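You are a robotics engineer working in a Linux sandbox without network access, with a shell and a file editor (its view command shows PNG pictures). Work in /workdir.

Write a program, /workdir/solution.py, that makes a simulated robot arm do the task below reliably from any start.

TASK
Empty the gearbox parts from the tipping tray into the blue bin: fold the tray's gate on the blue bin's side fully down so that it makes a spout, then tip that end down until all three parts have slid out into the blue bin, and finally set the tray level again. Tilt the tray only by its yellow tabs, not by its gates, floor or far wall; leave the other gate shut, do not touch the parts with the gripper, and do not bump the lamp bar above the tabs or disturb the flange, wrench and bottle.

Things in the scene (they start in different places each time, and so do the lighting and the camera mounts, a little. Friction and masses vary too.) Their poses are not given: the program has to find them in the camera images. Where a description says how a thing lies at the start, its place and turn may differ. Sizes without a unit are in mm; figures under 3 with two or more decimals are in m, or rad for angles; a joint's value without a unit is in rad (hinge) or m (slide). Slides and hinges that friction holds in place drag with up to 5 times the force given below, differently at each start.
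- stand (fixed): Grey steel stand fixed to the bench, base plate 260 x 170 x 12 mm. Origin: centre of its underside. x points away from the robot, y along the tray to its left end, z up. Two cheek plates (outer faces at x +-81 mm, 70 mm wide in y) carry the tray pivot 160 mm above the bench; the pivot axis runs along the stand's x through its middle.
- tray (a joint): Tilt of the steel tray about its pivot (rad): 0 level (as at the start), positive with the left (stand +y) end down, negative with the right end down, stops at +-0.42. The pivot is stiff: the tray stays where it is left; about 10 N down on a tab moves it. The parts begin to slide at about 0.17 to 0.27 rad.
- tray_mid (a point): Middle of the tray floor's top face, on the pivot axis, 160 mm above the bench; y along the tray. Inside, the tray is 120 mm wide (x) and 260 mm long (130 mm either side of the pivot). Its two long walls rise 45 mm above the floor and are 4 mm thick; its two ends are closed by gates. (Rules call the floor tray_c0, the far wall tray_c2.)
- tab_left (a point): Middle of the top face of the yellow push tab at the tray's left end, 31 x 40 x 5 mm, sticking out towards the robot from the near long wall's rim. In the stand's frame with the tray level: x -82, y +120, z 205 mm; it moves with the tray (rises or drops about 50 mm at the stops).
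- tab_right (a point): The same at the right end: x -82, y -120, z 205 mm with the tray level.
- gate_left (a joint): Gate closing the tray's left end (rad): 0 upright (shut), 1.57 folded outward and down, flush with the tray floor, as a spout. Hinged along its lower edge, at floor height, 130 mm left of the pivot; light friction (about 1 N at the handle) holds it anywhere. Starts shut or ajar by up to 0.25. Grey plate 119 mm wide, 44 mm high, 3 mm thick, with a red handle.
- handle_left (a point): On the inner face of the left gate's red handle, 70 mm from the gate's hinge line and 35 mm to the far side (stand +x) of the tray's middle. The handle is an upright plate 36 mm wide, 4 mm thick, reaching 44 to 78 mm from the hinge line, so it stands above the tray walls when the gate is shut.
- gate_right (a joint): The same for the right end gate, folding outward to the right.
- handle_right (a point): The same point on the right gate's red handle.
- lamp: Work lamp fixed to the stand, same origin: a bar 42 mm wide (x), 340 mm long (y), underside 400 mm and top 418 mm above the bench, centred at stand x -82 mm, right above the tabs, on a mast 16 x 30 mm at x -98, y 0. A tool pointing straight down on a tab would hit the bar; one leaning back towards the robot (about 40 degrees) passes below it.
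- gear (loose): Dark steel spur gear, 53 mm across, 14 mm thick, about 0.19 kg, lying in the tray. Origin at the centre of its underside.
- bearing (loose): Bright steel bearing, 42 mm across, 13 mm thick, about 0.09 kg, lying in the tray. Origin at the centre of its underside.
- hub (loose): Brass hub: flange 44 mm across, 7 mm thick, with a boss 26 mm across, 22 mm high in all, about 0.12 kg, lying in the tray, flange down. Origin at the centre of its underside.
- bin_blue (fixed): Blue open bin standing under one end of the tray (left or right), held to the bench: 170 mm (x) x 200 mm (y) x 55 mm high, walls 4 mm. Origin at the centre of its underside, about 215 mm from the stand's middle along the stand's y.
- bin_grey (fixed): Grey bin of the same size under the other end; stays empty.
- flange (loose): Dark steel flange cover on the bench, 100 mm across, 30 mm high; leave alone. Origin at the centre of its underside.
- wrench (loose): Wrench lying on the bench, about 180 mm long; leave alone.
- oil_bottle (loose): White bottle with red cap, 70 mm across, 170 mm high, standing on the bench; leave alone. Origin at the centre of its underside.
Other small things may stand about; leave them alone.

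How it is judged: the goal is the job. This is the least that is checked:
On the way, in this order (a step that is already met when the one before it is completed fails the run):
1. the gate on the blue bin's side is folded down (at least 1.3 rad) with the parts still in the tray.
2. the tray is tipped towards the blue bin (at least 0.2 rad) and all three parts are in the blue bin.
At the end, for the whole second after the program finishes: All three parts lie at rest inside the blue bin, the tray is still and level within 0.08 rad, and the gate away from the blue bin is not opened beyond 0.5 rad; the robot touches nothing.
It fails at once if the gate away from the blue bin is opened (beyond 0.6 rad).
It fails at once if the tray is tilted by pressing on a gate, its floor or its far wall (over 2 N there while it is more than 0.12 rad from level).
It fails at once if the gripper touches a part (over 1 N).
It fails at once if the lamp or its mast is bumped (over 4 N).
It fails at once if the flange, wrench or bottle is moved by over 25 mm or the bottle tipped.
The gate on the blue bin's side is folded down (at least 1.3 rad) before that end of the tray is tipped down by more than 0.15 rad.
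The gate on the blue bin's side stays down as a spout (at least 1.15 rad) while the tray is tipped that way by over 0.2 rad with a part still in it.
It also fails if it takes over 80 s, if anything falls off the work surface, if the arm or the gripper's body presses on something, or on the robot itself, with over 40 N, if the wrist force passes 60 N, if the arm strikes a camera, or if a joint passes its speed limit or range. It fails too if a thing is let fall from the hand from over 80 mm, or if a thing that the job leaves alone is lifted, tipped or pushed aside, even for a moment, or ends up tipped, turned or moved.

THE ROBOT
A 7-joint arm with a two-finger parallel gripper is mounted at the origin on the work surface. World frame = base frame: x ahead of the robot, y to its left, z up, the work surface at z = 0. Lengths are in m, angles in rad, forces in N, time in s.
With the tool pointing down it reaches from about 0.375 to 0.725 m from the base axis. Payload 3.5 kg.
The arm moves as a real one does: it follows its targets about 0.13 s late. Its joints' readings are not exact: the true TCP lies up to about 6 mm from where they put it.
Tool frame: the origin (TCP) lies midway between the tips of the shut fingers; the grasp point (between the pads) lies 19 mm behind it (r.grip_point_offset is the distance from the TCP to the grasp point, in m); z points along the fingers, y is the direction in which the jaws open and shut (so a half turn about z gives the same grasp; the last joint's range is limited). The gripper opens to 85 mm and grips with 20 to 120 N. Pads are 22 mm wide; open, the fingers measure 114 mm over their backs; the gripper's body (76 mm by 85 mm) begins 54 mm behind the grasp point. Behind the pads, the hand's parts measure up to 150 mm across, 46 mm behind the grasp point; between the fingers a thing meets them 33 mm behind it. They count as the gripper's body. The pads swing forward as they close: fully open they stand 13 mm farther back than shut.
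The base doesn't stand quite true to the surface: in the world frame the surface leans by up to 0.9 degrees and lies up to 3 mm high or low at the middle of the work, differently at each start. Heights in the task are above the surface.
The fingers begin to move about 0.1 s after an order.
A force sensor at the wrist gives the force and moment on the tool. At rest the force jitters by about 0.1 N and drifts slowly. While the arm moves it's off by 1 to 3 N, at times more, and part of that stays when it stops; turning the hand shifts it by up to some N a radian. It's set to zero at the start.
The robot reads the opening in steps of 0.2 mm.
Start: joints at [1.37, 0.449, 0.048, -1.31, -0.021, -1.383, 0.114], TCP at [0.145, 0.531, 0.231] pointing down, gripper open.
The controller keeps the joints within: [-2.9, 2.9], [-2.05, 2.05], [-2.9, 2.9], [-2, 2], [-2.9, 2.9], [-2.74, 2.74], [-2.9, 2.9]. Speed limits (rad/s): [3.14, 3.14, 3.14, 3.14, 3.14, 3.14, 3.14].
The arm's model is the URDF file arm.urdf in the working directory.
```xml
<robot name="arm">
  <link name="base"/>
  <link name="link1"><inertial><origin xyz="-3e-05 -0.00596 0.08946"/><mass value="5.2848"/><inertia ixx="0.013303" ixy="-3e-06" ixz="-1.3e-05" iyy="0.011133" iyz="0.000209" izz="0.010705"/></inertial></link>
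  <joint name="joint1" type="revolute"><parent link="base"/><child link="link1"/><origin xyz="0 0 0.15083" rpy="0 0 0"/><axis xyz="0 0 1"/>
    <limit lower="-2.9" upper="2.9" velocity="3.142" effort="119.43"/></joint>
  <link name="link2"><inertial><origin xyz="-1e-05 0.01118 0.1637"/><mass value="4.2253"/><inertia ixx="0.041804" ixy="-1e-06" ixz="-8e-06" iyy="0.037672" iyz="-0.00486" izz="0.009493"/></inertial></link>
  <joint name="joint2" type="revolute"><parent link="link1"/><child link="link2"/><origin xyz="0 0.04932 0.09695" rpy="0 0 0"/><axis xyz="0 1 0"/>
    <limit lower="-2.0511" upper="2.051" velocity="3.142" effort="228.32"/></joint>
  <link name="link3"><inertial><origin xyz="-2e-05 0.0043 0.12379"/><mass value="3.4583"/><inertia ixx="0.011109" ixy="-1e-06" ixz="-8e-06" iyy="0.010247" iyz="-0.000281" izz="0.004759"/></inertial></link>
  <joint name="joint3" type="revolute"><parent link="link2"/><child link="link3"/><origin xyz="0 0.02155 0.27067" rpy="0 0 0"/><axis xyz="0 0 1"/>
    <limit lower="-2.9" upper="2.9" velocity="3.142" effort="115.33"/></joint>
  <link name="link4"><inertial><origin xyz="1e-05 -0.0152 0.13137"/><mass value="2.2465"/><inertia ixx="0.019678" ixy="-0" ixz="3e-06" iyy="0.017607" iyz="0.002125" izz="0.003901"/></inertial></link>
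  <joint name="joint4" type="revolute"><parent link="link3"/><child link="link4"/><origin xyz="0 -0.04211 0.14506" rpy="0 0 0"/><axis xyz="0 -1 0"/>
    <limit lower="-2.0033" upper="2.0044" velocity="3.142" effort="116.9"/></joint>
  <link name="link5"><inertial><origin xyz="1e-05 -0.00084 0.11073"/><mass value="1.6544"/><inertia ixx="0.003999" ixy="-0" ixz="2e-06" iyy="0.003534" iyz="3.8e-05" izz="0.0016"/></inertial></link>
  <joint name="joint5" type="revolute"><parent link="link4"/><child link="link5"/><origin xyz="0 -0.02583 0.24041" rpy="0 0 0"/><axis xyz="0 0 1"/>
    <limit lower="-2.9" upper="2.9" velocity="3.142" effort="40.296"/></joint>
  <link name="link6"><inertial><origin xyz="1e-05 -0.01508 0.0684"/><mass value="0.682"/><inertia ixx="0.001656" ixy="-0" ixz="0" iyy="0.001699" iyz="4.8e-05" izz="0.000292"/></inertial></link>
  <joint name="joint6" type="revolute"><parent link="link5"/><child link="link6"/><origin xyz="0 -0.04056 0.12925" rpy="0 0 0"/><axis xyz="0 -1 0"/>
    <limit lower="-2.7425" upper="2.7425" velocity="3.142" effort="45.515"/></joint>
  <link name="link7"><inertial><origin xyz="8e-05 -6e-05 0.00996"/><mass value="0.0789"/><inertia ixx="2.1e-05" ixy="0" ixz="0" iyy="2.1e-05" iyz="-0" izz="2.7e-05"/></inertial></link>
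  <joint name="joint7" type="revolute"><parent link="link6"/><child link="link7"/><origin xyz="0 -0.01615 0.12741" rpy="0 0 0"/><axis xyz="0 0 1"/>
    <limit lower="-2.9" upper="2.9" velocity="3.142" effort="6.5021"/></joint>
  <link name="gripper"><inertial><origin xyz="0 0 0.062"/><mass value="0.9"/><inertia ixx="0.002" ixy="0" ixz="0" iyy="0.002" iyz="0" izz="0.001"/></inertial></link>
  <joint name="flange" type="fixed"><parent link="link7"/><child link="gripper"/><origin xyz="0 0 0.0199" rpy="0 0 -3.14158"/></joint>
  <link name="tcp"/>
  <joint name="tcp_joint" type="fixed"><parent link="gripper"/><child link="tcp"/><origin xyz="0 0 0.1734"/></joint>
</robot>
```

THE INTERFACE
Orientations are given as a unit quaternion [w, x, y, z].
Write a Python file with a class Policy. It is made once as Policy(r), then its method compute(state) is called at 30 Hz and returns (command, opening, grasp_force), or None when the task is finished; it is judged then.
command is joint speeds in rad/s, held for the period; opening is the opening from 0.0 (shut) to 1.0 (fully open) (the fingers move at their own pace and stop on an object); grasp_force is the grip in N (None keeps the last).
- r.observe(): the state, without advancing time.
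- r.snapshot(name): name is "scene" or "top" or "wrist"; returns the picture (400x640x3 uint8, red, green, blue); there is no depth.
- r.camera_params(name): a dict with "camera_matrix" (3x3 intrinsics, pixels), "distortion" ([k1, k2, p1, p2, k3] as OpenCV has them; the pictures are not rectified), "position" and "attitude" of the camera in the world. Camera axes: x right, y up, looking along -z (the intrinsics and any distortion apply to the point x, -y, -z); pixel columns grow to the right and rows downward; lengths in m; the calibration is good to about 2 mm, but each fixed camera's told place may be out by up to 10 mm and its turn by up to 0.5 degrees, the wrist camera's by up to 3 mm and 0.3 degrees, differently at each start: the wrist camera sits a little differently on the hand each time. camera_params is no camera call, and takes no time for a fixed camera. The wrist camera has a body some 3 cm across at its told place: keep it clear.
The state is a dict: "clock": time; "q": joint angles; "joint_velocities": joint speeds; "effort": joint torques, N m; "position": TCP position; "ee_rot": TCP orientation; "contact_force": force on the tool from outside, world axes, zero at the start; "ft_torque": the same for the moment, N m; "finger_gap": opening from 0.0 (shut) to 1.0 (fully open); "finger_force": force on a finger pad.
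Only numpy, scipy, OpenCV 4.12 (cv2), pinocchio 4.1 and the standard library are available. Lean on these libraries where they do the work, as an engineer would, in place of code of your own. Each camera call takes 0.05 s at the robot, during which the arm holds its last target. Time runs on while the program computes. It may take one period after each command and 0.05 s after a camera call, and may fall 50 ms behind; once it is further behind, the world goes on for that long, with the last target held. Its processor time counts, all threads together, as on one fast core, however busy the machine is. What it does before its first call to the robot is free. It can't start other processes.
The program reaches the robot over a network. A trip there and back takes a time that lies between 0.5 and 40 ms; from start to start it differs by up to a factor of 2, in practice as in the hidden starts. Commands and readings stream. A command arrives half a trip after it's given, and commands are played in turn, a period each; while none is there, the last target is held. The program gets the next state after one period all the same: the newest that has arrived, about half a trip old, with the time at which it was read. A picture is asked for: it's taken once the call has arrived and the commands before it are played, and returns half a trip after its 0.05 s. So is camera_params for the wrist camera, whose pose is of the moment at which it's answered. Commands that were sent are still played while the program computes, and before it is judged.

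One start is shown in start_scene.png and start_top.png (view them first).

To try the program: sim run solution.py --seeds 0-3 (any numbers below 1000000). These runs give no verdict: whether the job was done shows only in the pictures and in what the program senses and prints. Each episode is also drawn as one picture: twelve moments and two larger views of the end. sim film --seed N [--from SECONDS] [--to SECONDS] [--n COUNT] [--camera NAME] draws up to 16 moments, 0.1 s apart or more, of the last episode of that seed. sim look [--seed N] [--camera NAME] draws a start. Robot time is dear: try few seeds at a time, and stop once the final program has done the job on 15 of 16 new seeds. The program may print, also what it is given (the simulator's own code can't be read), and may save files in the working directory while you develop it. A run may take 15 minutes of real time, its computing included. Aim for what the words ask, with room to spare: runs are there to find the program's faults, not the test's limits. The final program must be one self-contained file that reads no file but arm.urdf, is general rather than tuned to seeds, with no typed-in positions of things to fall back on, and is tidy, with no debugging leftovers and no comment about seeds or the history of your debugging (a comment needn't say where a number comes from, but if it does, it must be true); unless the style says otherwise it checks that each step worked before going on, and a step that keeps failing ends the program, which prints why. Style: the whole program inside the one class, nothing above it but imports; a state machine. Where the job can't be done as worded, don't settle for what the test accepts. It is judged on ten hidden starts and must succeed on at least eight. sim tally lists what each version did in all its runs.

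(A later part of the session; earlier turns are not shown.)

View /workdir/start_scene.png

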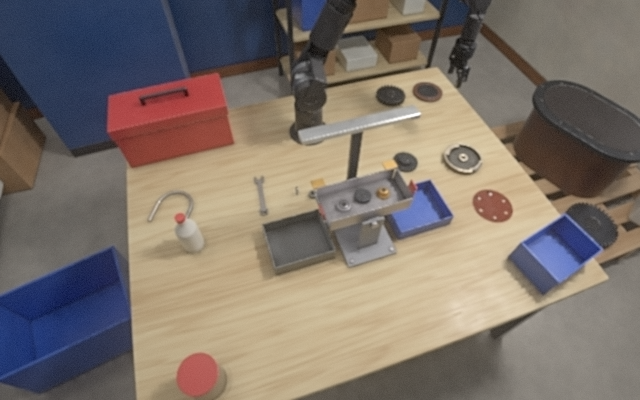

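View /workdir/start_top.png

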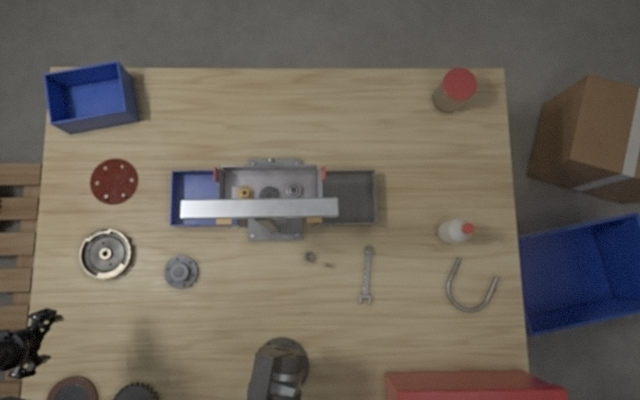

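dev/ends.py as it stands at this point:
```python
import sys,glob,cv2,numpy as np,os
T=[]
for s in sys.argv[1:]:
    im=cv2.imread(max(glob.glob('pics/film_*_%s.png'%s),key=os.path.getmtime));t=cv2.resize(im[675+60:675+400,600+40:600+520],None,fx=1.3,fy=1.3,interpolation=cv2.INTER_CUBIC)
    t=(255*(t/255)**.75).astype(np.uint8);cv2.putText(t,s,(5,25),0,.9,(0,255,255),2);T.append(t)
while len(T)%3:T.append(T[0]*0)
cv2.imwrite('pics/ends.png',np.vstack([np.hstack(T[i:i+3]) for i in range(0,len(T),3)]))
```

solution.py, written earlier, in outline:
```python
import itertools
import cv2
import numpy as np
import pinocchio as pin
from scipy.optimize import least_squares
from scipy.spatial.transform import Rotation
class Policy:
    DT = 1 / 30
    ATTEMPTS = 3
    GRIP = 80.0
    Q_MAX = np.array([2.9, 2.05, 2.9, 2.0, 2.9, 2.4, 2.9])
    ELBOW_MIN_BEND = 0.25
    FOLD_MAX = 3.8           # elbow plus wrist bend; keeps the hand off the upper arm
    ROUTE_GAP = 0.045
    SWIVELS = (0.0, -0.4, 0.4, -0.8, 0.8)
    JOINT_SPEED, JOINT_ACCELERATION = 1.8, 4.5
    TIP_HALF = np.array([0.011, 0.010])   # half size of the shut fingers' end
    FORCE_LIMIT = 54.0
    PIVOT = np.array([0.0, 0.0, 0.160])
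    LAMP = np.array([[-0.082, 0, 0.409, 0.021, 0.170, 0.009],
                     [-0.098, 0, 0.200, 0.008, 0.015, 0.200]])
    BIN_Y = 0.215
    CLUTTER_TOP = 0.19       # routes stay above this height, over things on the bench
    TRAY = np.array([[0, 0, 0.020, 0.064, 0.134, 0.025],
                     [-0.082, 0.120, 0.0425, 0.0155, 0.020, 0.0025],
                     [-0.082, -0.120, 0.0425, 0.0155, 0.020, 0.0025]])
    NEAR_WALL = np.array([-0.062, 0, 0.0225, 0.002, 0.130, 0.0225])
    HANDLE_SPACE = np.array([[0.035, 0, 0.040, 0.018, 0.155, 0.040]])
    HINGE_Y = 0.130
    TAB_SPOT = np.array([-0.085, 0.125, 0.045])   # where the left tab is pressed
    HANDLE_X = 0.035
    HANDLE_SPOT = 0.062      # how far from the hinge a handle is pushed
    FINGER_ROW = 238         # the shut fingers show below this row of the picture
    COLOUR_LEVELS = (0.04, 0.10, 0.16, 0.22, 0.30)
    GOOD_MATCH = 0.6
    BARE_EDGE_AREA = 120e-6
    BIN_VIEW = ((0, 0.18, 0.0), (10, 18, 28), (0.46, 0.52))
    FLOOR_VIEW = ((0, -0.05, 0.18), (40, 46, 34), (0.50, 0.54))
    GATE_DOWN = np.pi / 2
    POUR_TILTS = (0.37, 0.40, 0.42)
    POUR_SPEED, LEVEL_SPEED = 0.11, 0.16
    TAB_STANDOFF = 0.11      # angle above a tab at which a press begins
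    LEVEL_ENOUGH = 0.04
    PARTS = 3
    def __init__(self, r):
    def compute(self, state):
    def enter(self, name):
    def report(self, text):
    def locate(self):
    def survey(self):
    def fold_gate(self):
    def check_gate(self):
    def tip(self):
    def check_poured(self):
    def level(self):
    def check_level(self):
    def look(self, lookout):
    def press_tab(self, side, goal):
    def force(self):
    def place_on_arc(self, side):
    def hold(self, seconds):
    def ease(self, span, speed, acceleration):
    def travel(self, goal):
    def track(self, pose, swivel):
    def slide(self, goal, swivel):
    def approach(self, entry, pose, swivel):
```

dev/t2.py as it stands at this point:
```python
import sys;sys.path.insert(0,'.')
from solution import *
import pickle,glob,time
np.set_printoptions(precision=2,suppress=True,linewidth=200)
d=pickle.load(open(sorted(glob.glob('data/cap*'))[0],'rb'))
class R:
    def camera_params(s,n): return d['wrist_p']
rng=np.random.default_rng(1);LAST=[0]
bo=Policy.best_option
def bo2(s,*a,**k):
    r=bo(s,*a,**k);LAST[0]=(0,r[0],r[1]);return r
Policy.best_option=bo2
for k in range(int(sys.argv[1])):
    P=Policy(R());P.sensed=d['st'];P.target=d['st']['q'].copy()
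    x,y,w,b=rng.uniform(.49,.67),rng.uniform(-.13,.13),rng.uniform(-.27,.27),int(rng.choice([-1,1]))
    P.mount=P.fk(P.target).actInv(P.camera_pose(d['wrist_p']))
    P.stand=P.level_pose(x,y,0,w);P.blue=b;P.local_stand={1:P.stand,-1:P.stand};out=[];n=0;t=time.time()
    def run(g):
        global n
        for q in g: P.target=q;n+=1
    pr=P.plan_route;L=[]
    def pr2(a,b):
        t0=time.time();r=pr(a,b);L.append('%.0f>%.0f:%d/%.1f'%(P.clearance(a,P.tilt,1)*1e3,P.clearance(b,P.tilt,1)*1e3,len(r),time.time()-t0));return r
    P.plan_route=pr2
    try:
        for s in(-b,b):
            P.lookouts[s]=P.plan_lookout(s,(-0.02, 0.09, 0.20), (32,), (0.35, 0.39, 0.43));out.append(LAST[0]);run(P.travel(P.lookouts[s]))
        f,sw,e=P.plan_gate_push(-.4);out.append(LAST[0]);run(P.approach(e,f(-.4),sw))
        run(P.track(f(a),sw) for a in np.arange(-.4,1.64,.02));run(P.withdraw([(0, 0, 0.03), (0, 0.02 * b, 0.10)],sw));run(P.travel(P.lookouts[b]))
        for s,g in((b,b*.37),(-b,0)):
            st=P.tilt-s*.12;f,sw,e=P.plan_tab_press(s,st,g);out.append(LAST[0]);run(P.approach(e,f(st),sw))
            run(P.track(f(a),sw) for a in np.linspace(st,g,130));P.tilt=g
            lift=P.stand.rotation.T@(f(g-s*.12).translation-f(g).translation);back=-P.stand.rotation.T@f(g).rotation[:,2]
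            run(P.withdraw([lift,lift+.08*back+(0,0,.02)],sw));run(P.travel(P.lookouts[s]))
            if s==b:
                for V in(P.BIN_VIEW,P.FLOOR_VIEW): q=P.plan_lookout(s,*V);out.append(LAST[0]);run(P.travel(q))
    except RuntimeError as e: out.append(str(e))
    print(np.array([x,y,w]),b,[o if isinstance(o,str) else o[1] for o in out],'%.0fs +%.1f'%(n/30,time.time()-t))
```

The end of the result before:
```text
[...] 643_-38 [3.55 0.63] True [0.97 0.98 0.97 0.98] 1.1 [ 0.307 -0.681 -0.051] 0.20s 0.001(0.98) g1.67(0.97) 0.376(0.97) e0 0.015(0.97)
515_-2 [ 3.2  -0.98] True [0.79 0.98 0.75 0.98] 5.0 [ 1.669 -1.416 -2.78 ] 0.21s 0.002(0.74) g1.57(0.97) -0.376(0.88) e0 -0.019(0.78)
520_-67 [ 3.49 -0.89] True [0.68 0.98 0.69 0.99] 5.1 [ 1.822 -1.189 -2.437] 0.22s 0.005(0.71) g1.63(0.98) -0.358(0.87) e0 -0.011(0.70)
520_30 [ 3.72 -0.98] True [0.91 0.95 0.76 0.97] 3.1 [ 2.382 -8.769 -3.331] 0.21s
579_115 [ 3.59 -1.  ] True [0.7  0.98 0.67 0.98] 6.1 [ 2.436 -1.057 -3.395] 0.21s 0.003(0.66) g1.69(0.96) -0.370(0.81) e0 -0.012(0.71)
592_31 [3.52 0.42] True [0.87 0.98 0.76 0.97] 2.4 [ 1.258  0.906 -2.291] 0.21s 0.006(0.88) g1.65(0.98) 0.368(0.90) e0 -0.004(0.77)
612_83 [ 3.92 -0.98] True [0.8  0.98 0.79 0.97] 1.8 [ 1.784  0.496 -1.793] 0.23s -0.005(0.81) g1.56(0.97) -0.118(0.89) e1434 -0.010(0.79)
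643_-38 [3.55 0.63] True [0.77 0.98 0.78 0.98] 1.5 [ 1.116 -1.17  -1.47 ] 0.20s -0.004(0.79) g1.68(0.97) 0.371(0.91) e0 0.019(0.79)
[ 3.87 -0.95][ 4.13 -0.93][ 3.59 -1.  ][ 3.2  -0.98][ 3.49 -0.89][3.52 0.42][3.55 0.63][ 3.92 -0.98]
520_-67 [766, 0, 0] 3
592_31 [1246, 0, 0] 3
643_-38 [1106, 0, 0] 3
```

```bash
cd /workdir; sim run solution.py --seeds 102 | grep -v drawn; sim run solution.py --seeds 200-207 | grep -v drawn; python3 dev/ends.py 102 200 201 202 203 204 205 206 207
```

View /workdir/pics/ends.png

```text
seed 102: ran (44.78 s, 1.13 s of it while the program computed)
  peaks (forces smoothed over 0.04 s; joint_speed as a share of its limit): {'wrist_N': 11.15, 'joint_speed': 0.65}
  printed:
      0.0 s  the blue bin is on the right
      6.1 s  stand at [ 0.521  0.023 -0.001], gate 0.04
     13.9 s  felt the gate's stop
     16.4 s  gate at 1.62, tray at -0.003
     25.1 s  pressed the tab with up to 10 N
     30.2 s  tray at -0.369 and bare, 3 of 3 parts made out in the bin
     40.5 s  pressed the tab with up to 13 N
     43.2 s  tray at -0.020
1 run
seed 200: ran (48.35 s, 1.4 s of it while the program computed)
  peaks (forces smoothed over 0.04 s; joint_speed as a share of its limit): {'wrist_N': 10.36, 'joint_speed': 0.67}
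  printed:
      0.0 s  the blue bin is on the left
      8.9 s  stand at [0.583 0.085 0.   ], gate 0.17
     16.7 s  felt the gate's stop
     19.7 s  gate at 1.56, tray at -0.000
     28.6 s  pressed the tab with up to 11 N
     34.4 s  tray at 0.368 and bare, 3 of 3 parts made out in the bin
     44.2 s  pressed the tab with up to 10 N
     46.8 s  tray at 0.011
seed 201: ran (49.08 s, 1.23 s of it while the program computed)
  peaks (forces smoothed over 0.04 s; joint_speed as a share of its limit): {'wrist_N': 11.73, 'joint_speed': 0.58}
  printed:
      0.0 s  the blue bin is on the left
      9.4 s  stand at [ 0.589 -0.113 -0.   ], gate 0.22
     17.2 s  felt the gate's stop
     19.7 s  gate at 1.58, tray at -0.000
     28.2 s  pressed the tab with up to 10 N
     33.2 s  tray at 0.383 and bare, 3 of 3 parts made out in the bin
     43.9 s  pressed the tab with up to 12 N
     47.5 s  tray at -0.010
seed 202: ran (48.79 s, 1.48 s of it while the program computed)
  peaks (forces smoothed over 0.04 s; joint_speed as a share of its limit): {'wrist_N': 12.39, 'joint_speed': 0.57}
  printed:
      0.0 s  the blue bin is on the right
      6.4 s  stand at [ 0.598 -0.078  0.001], gate 0.14
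     14.9 s  felt the gate's stop
     18.1 s  gate at 1.63, tray at 0.002
     27.3 s  pressed the tab with up to 10 N
     33.5 s  tray at -0.374 and bare, 3 of 3 parts made out in the bin
     44.7 s  pressed the tab with up to 13 N
     47.2 s  tray at -0.017
seed 203: ran (53.92 s, 1.67 s of it while the program computed)
  peaks (forces smoothed over 0.04 s; joint_speed as a share of its limit): {'wrist_N': 13.97, 'joint_speed': 0.6}
  printed:
      0.0 s  the blue bin is on the left
      8.0 s  stand at [ 0.635 -0.018  0.   ], gate 0.06
     16.6 s  felt the gate's stop
     20.0 s  gate at 1.63, tray at -0.006
     29.3 s  pressed the tab with up to 10 N
     38.3 s  tray at 0.375 and bare, 3 of 3 parts made out in the bin
     48.6 s  pressed the tab with up to 15 N
     52.2 s  tray at 0.007
seed 204: ran (51.03 s, 1.6 s of it while the program computed)
  peaks (forces smoothed over 0.04 s; joint_speed as a share of its limit): {'wrist_N': 10.73, 'joint_speed': 0.57}
  printed:
      0.0 s  the blue bin is on the left
      8.7 s  stand at [0.561 0.055 0.003], gate 0.11
     17.4 s  felt the gate's stop
     20.8 s  gate at 1.64, tray at -0.001
     29.9 s  pressed the tab with up to 11 N
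     37.2 s  tray at 0.385 and bare, 3 of 3 parts made out in the bin
     46.9 s  pressed the tab with up to 10 N
     49.4 s  tray at -0.010
seed 205: ran (46.36 s, 1.48 s of it while the program computed)
  peaks (forces smoothed over 0.04 s; joint_speed as a share of its limit): {'wrist_N': 10.06, 'joint_speed': 0.58}
  printed:
      0.0 s  the blue bin is on the left
      8.0 s  stand at [ 0.547 -0.033  0.001], gate 0.11
     16.0 s  felt the gate's stop
     18.7 s  gate at 1.60, tray at -0.000
     27.5 s  pressed the tab with up to 9 N
     33.0 s  tray at 0.386 and bare, 3 of 3 parts made out in the bin
     42.1 s  pressed the tab with up to 10 N
     44.8 s  tray at -0.018
seed 206: ran (47.47 s, 1.56 s of it while the program computed)
  peaks (forces smoothed over 0.04 s; joint_speed as a share of its limit): {'wrist_N': 10.04, 'joint_speed': 0.57}
  printed:
      0.0 s  the blue bin is on the right
      7.2 s  stand at [ 0.594  0.047 -0.001], gate 0.10
     14.7 s  felt the gate's stop
     17.3 s  gate at 1.57, tray at -0.002
     26.4 s  pressed the tab with up to 10 N
     33.2 s  tray at -0.367 and bare, 3 of 3 parts made out in the bin
     43.0 s  pressed the tab with up to 11 N
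     45.8 s  tray at -0.033
seed 207: ran (48.17 s, 1.45 s of it while the program computed)
  peaks (forces smoothed over 0.04 s; joint_speed as a share of its limit): {'wrist_N': 11.5, 'joint_speed': 0.58}
  printed:
      0.0 s  the blue bin is on the right
      7.0 s  stand at [ 0.584 -0.067  0.   ], gate 0.10
     15.5 s  felt the gate's stop
     19.0 s  gate at 1.69, tray at -0.000
     27.6 s  pressed the tab with up to 12 N
     35.0 s  tray at -0.382 and bare, 3 of 3 parts made out in the bin
     44.0 s  pressed the tab with up to 13 N
     46.5 s  tray at -0.012
8 run
```

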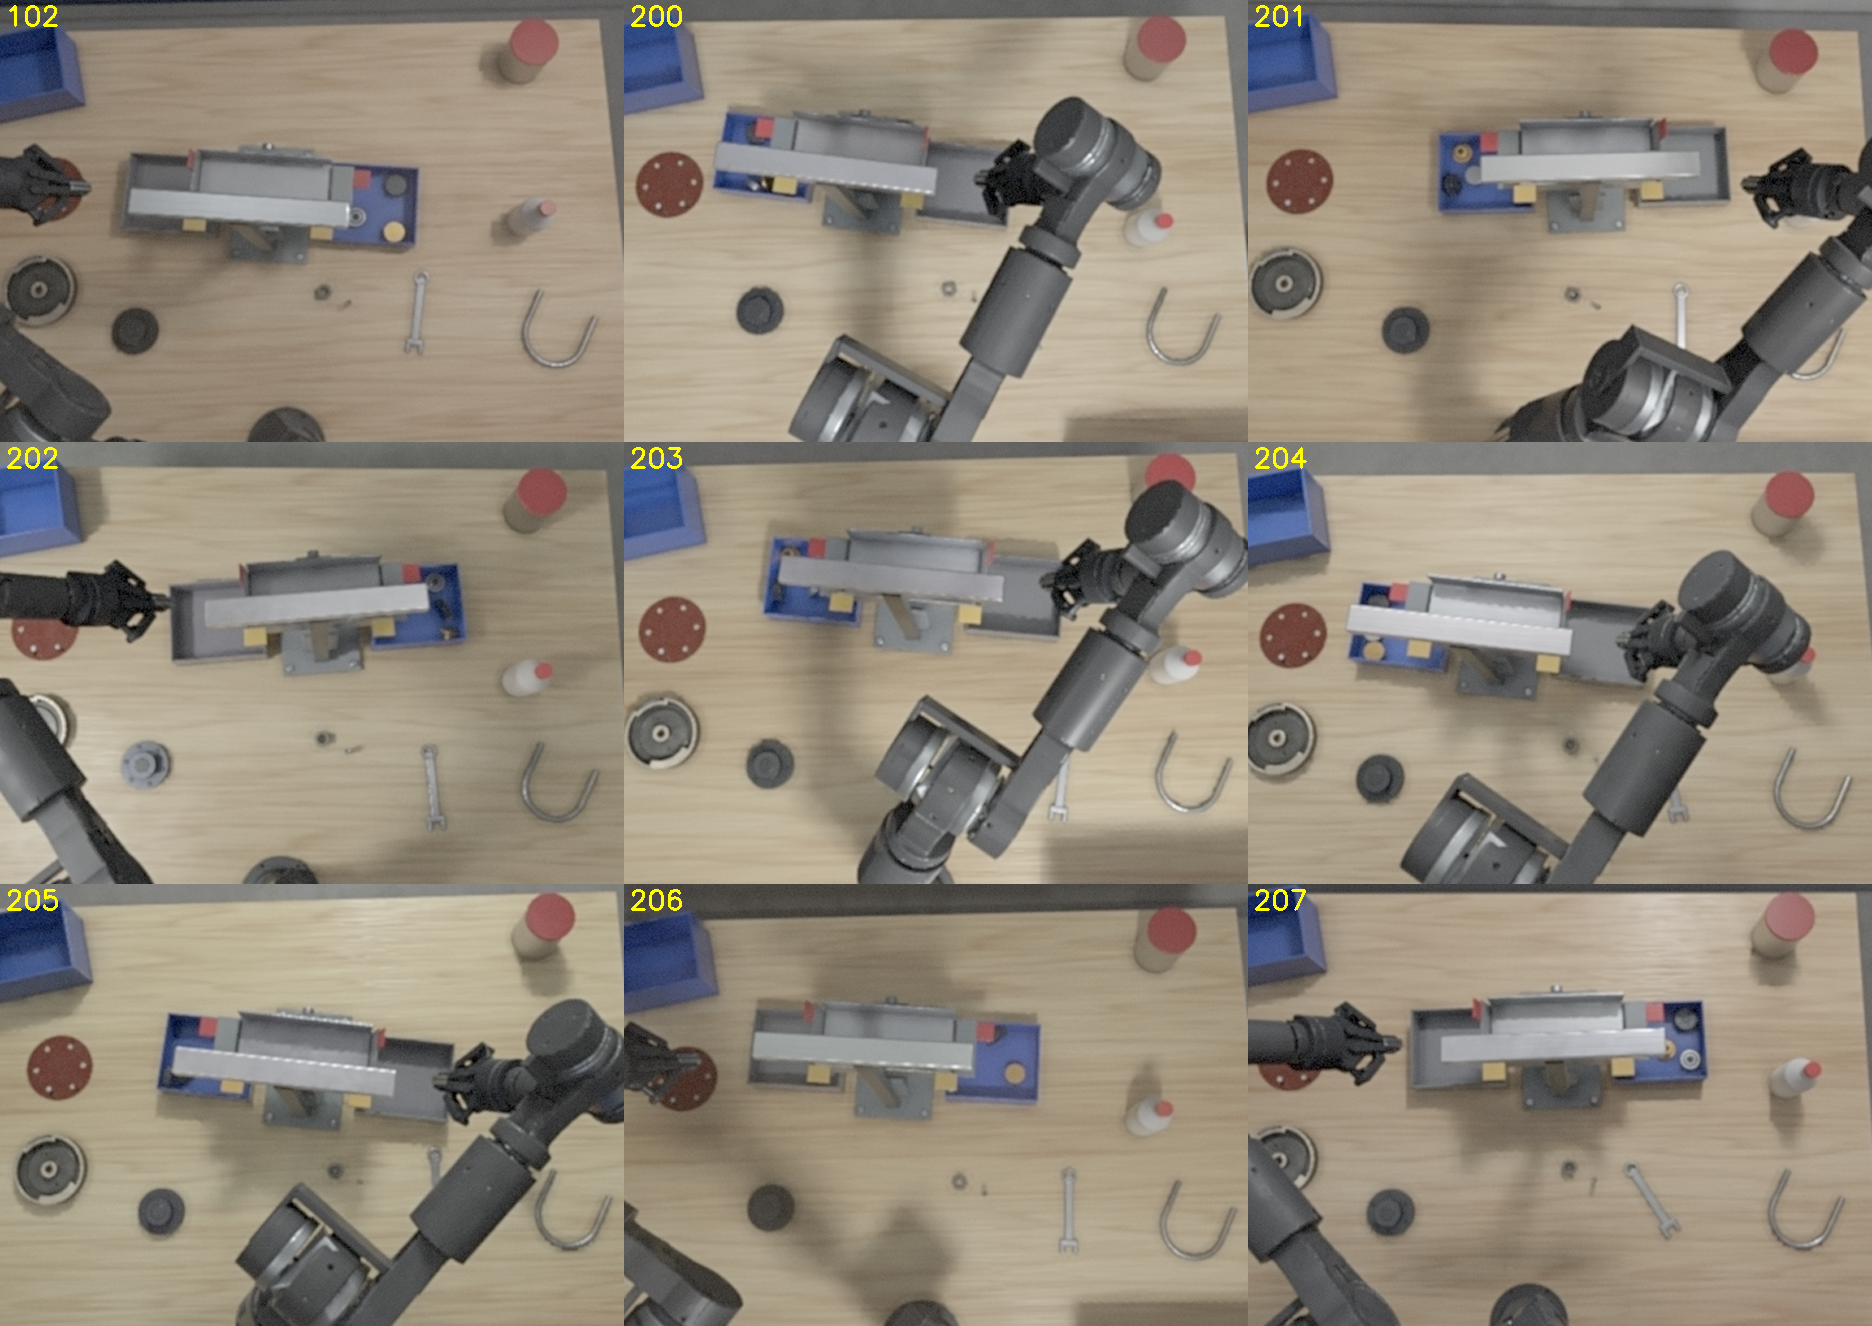

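```bash
cd /workdir; cat > dev/t5.py <<'E'
s=open('dev/t2.py').read()
s=s.replace("for q in g: P.target=q;n+=1","""for q in g:
            P.target=q;n+=1
            if n%3==0:
                pin.forwardKinematics(P.model,P.data,q);fr=np.array([m.homogeneous for m in P.data.oMi]);c=np.einsum("nij,nj->ni",fr[P.ball_joint,:3],P.ball_centre)
                for k,(lo,hi) in enumerate((((.25,-.58,0),(.48,-.44,.175)),((-.2,-.8,0),(.12,-.3,.25)))):
                    G[k]=min(G[k],(np.linalg.norm(np.maximum(np.maximum(np.array(lo)-c,c-hi),0),axis=1)-P.ball_radius).min())
                l=(c-P.stand.translation)@P.stand.rotation;G[2]=min(G[2],(np.sqrt((np.maximum(abs(l[:,None]-P.LAMP[:,:3])-P.LAMP[:,3:],0)**2).sum(2).min(1))-P.ball_radius).min())""").replace("out=[];","out=[];G=[9,9,9];")
s=s[:s.rindex("    print(")]+"    A.append(G)\nprint(np.percentile(A,[0,5,50],axis=0)*1e3)\n"
A=[];exec(s)
E
python3 dev/t5.py 150; sim run solution.py --seeds 208-215 | grep -v drawn; python3 dev/ends.py 208 209 210 211 212 213 214 215
```

View /workdir/pics/ends.png

```text
[[ 34.93  -6.14  24.  ]
 [ 75.03  73.32  24.92]
 [157.48 174.37  32.96]]
seed 208: ran (46.85 s, 1.53 s of it while the program computed)
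  peaks (forces smoothed over 0.04 s; joint_speed as a share of its limit): {'wrist_N': 11.56, 'joint_speed': 0.57}
  printed:
      0.0 s  the blue bin is on the right
      7.2 s  stand at [0.514 0.119 0.001], gate 0.01
     15.8 s  felt the gate's stop
     18.4 s  gate at 1.62, tray at 0.007
     27.4 s  pressed the tab with up to 10 N
     32.5 s  tray at -0.364 and bare, 3 of 3 parts made out in the bin
     42.5 s  pressed the tab with up to 12 N
     45.2 s  tray at -0.033
seed 209: ran (47.93 s, 1.41 s of it while the program computed)
  peaks (forces smoothed over 0.04 s; joint_speed as a share of its limit): {'wrist_N': 11.41, 'joint_speed': 0.58}
  printed:
      0.0 s  the blue bin is on the right
      7.0 s  stand at [0.612 0.02  0.001], gate 0.22
     15.8 s  felt the gate's stop
     18.3 s  gate at 1.66, tray at 0.002
     27.3 s  pressed the tab with up to 11 N
     32.5 s  tray at -0.383 and bare, 3 of 3 parts made out in the bin
     43.6 s  pressed the tab with up to 13 N
     46.3 s  tray at -0.001
seed 210: ran (48.03 s, 1.41 s of it while the program computed)
  peaks (forces smoothed over 0.04 s; joint_speed as a share of its limit): {'wrist_N': 11.05, 'joint_speed': 0.56}
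  printed:
      0.0 s  the blue bin is on the right
      6.3 s  stand at [ 0.594 -0.003  0.001], gate 0.22
     15.6 s  felt the gate's stop
     18.3 s  gate at 1.58, tray at -0.003
     27.4 s  pressed the tab with up to 12 N
     33.9 s  tray at -0.398 and bare, 3 of 3 parts made out in the bin
     43.8 s  pressed the tab with up to 10 N
     46.5 s  tray at -0.005
seed 211: ran (49.96 s, 1.61 s of it while the program computed)
  peaks (forces smoothed over 0.04 s; joint_speed as a share of its limit): {'wrist_N': 12.28, 'joint_speed': 0.58}
  printed:
      0.0 s  the blue bin is on the left
      9.5 s  stand at [ 0.659 -0.034 -0.   ], gate 0.19
     17.7 s  felt the gate's stop
     20.1 s  gate at 1.60, tray at 0.002
     29.2 s  pressed the tab with up to 11 N
     34.8 s  tray at 0.386 and bare, 3 of 3 parts made out in the bin
     44.3 s  pressed the tab with up to 13 N
     48.1 s  tray at -0.006
seed 212: ran (50.18 s, 1.56 s of it while the program computed)
  peaks (forces smoothed over 0.04 s; joint_speed as a share of its limit): {'wrist_N': 10.41, 'joint_speed': 0.58}
  printed:
      0.0 s  the blue bin is on the right
      6.4 s  stand at [ 0.529 -0.007  0.007], gate 0.02
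     15.6 s  felt the gate's stop
     18.4 s  gate at 1.55, tray at 0.003
     28.2 s  pressed the tab with up to 10 N
     36.1 s  tray at -0.372 and bare, 3 of 3 parts made out in the bin
     45.9 s  pressed the tab with up to 10 N
     48.6 s  tray at -0.018
seed 213: ran (49.67 s, 1.47 s of it while the program computed)
  peaks (forces smoothed over 0.04 s; joint_speed as a share of its limit): {'wrist_N': 11.31, 'joint_speed': 0.58}
  printed:
      0.0 s  the blue bin is on the left
      8.5 s  stand at [ 0.566 -0.091  0.003], gate 0.19
     17.0 s  felt the gate's stop
     19.5 s  gate at 1.60, tray at 0.002
     28.3 s  pressed the tab with up to 11 N
     33.6 s  tray at 0.391 and bare, 3 of 3 parts made out in the bin
     44.6 s  pressed the tab with up to 11 N
     48.0 s  tray at -0.021
seed 214: ran (47.94 s, 1.68 s of it while the program computed)
  peaks (forces smoothed over 0.04 s; joint_speed as a share of its limit): {'wrist_N': 9.7, 'joint_speed': 0.63}
  printed:
      0.0 s  the blue bin is on the right
      7.1 s  stand at [ 0.534 -0.102  0.001], gate 0.21
     14.9 s  felt the gate's stop
     18.3 s  gate at 1.56, tray at -0.000
     27.2 s  pressed the tab with up to 10 N
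     33.6 s  tray at -0.385 and bare, 3 of 3 parts made out in the bin
     43.7 s  pressed the tab with up to 10 N
     46.4 s  tray at -0.027
seed 215: ran (47.58 s, 1.52 s of it while the program computed)
  peaks (forces smoothed over 0.04 s; joint_speed as a share of its limit): {'wrist_N': 11.98, 'joint_speed': 0.59}
  printed:
      0.0 s  the blue bin is on the left
      8.8 s  stand at [ 0.55  -0.107 -0.001], gate 0.14
     16.6 s  felt the gate's stop
     19.1 s  gate at 1.62, tray at 0.002
     27.6 s  pressed the tab with up to 11 N
     33.4 s  tray at 0.371 and bare, 3 of 3 parts made out in the bin
     42.5 s  pressed the tab with up to 13 N
     45.9 s  tray at 0.013
8 run
```

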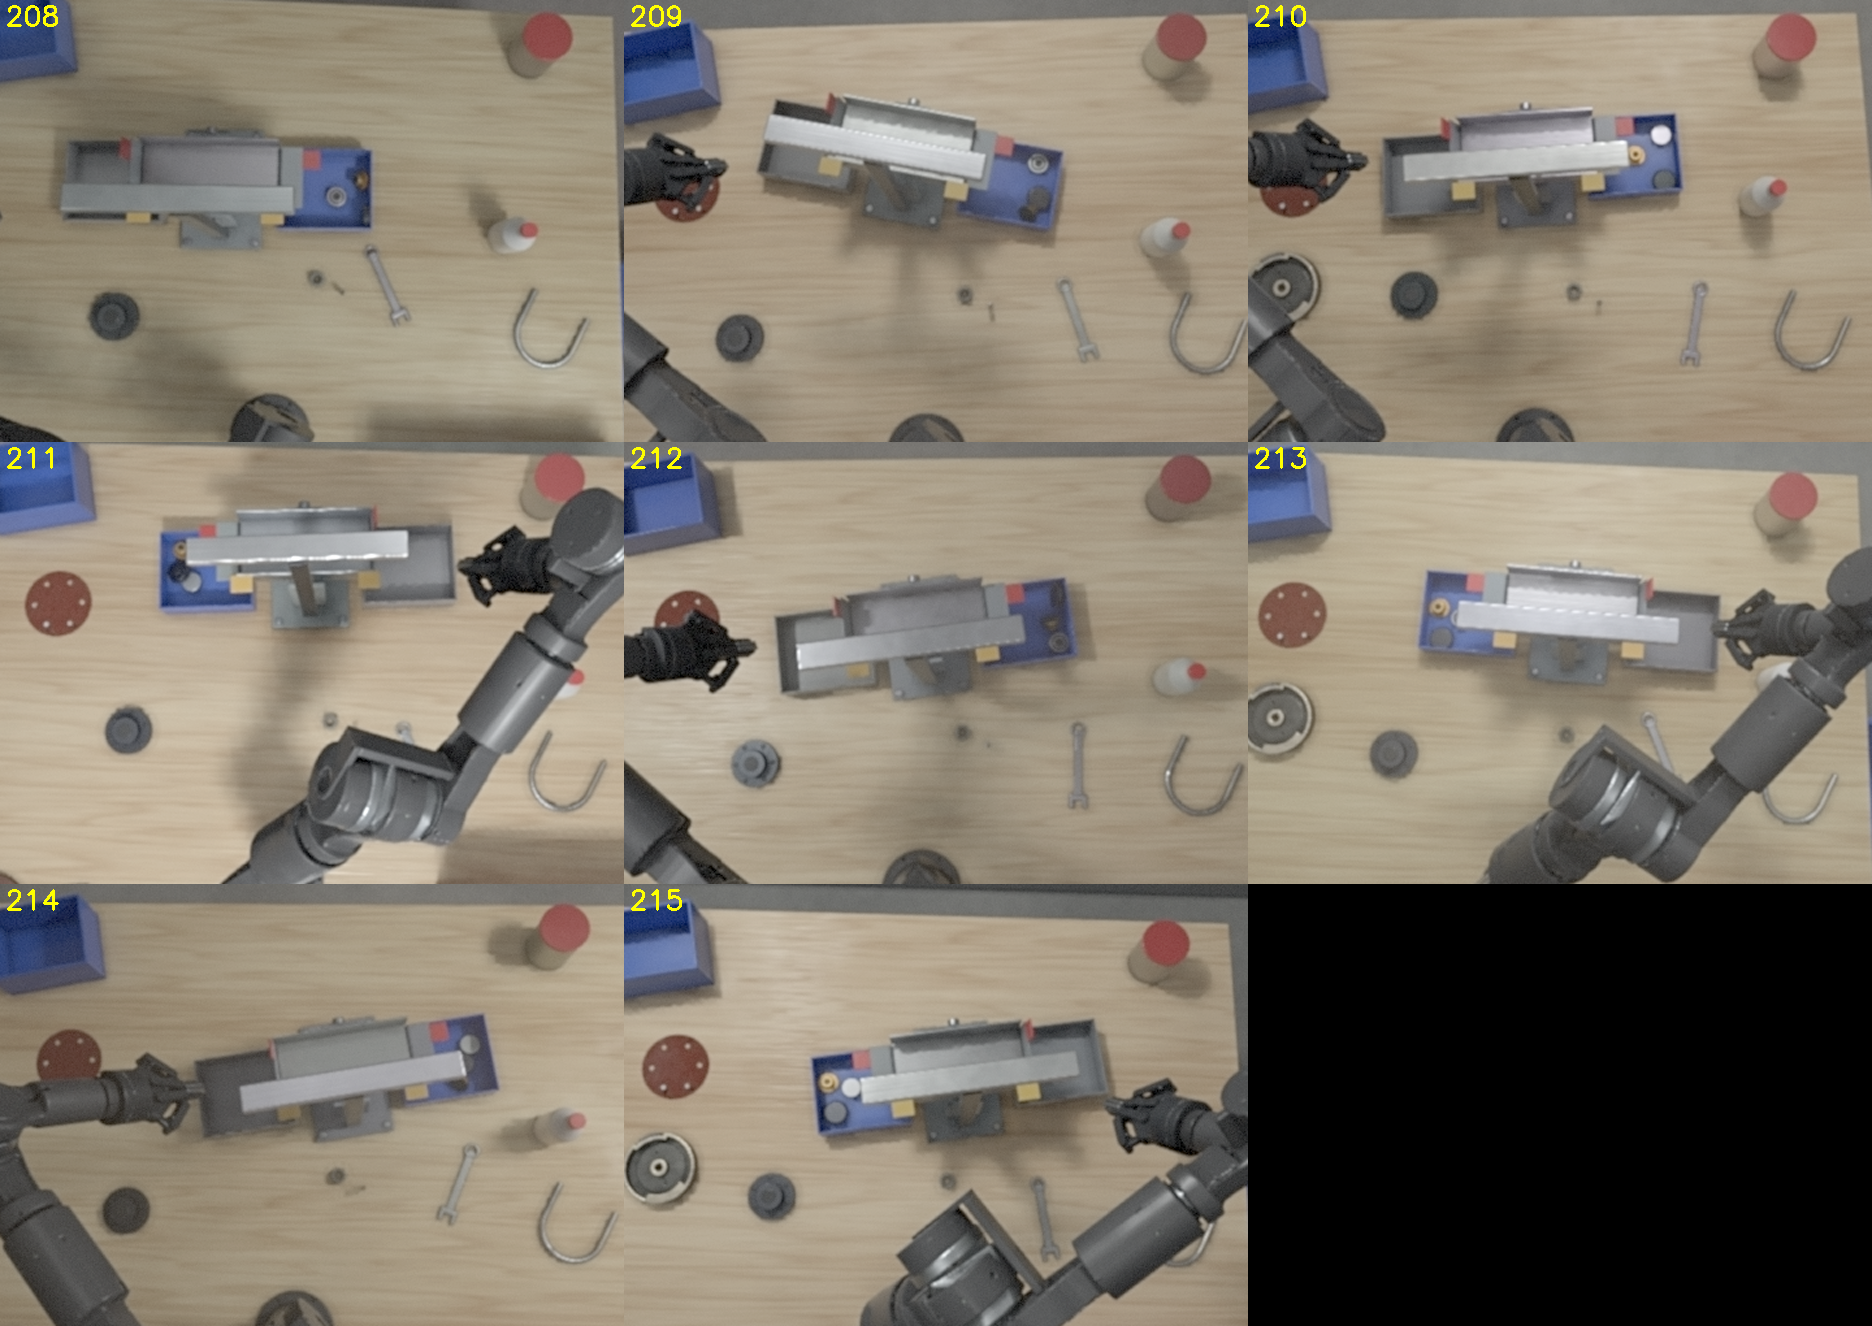

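```bash
cd /workdir; python3 - <<'E'
import sys,pickle,glob;sys.path.insert(0,'.')
from solution import *
P=Policy(None)
for f in sorted(glob.glob('data/cap*'))[:4]:
    d=pickle.load(open(f,'rb'));V={n:P.make_view(d[n],d[n+'_p']) for n in('top','scene')}
    xs,ys=np.arange(-.3,.25,.005),np.arange(-.8,-.25,.005);o=[]
    for z in np.arange(.1,.3,.01):
        m=[P.rectify(v,(v['handle']>.45).astype(np.float32),xs,ys,z,pin.SE3.Identity())>.5 for v in V.values()]
        o.append(int((m[0]&m[1]).sum()))
    print(o)
E
sim tally; grep -n -i "seed\|dbg\|debug" solution.py; awk 'length>115' solution.py; wc -l solution.py
```

```text
[393, 410, 395, 408, 393, 397, 392, 382, 386, 366, 381, 349, 371, 334, 360, 323, 340, 308, 322, 291]
[645, 643, 636, 635, 619, 627, 610, 608, 597, 597, 571, 577, 550, 551, 522, 524, 499, 497, 478, 473]
[348, 312, 247, 182, 217, 308, 412, 454, 432, 443, 431, 420, 418, 394, 396, 392, 366, 377, 342, 358]
[223, 253, 231, 255, 235, 186, 234, 150, 235, 242, 247, 246, 189, 242, 187, 251, 203, 175, 222, 171]
version 1, dev/cap.py: 8 runs, on seeds 0-7; peak wrist force 0 N, highest fall 0 mm, largest shift of a thing to be left alone 0 mm
version 2, dev/e1.py: 2 runs, on seeds 0-1; peak wrist force 2 N, highest fall 0 mm, largest shift of a thing to be left alone 0 mm
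version 3, dev/logged.py: 2 runs, on seeds 0-1; peak wrist force 12 N, highest fall 64 mm, largest shift of a thing to be left alone 0 mm
version 4, dev/logged.py: 4 runs, on seeds 4-7; peak wrist force 12 N, highest fall 57 mm, largest shift of a thing to be left alone 0 mm
version 5, dev/sab.py: 2 runs, on seeds 6-7; peak wrist force 13 N, highest fall 57 mm, largest shift of a thing to be left alone 0 mm
version 6, solution.py: 6 runs, on seeds 100-105; peak wrist force 13 N, highest fall 66 mm, largest shift of a thing to be left alone 0 mm
version 7, dev/logged.py: 1 runs, on seeds 102; peak wrist force 4 N, highest fall 0 mm, largest shift of a thing to be left alone 0 mm
version 8, solution.py as it stands: 17 runs, on seeds 102,200-215; peak wrist force 14 N, highest fall 64 mm, largest shift of a thing to be left alone 0 mm
760 solution.py
```

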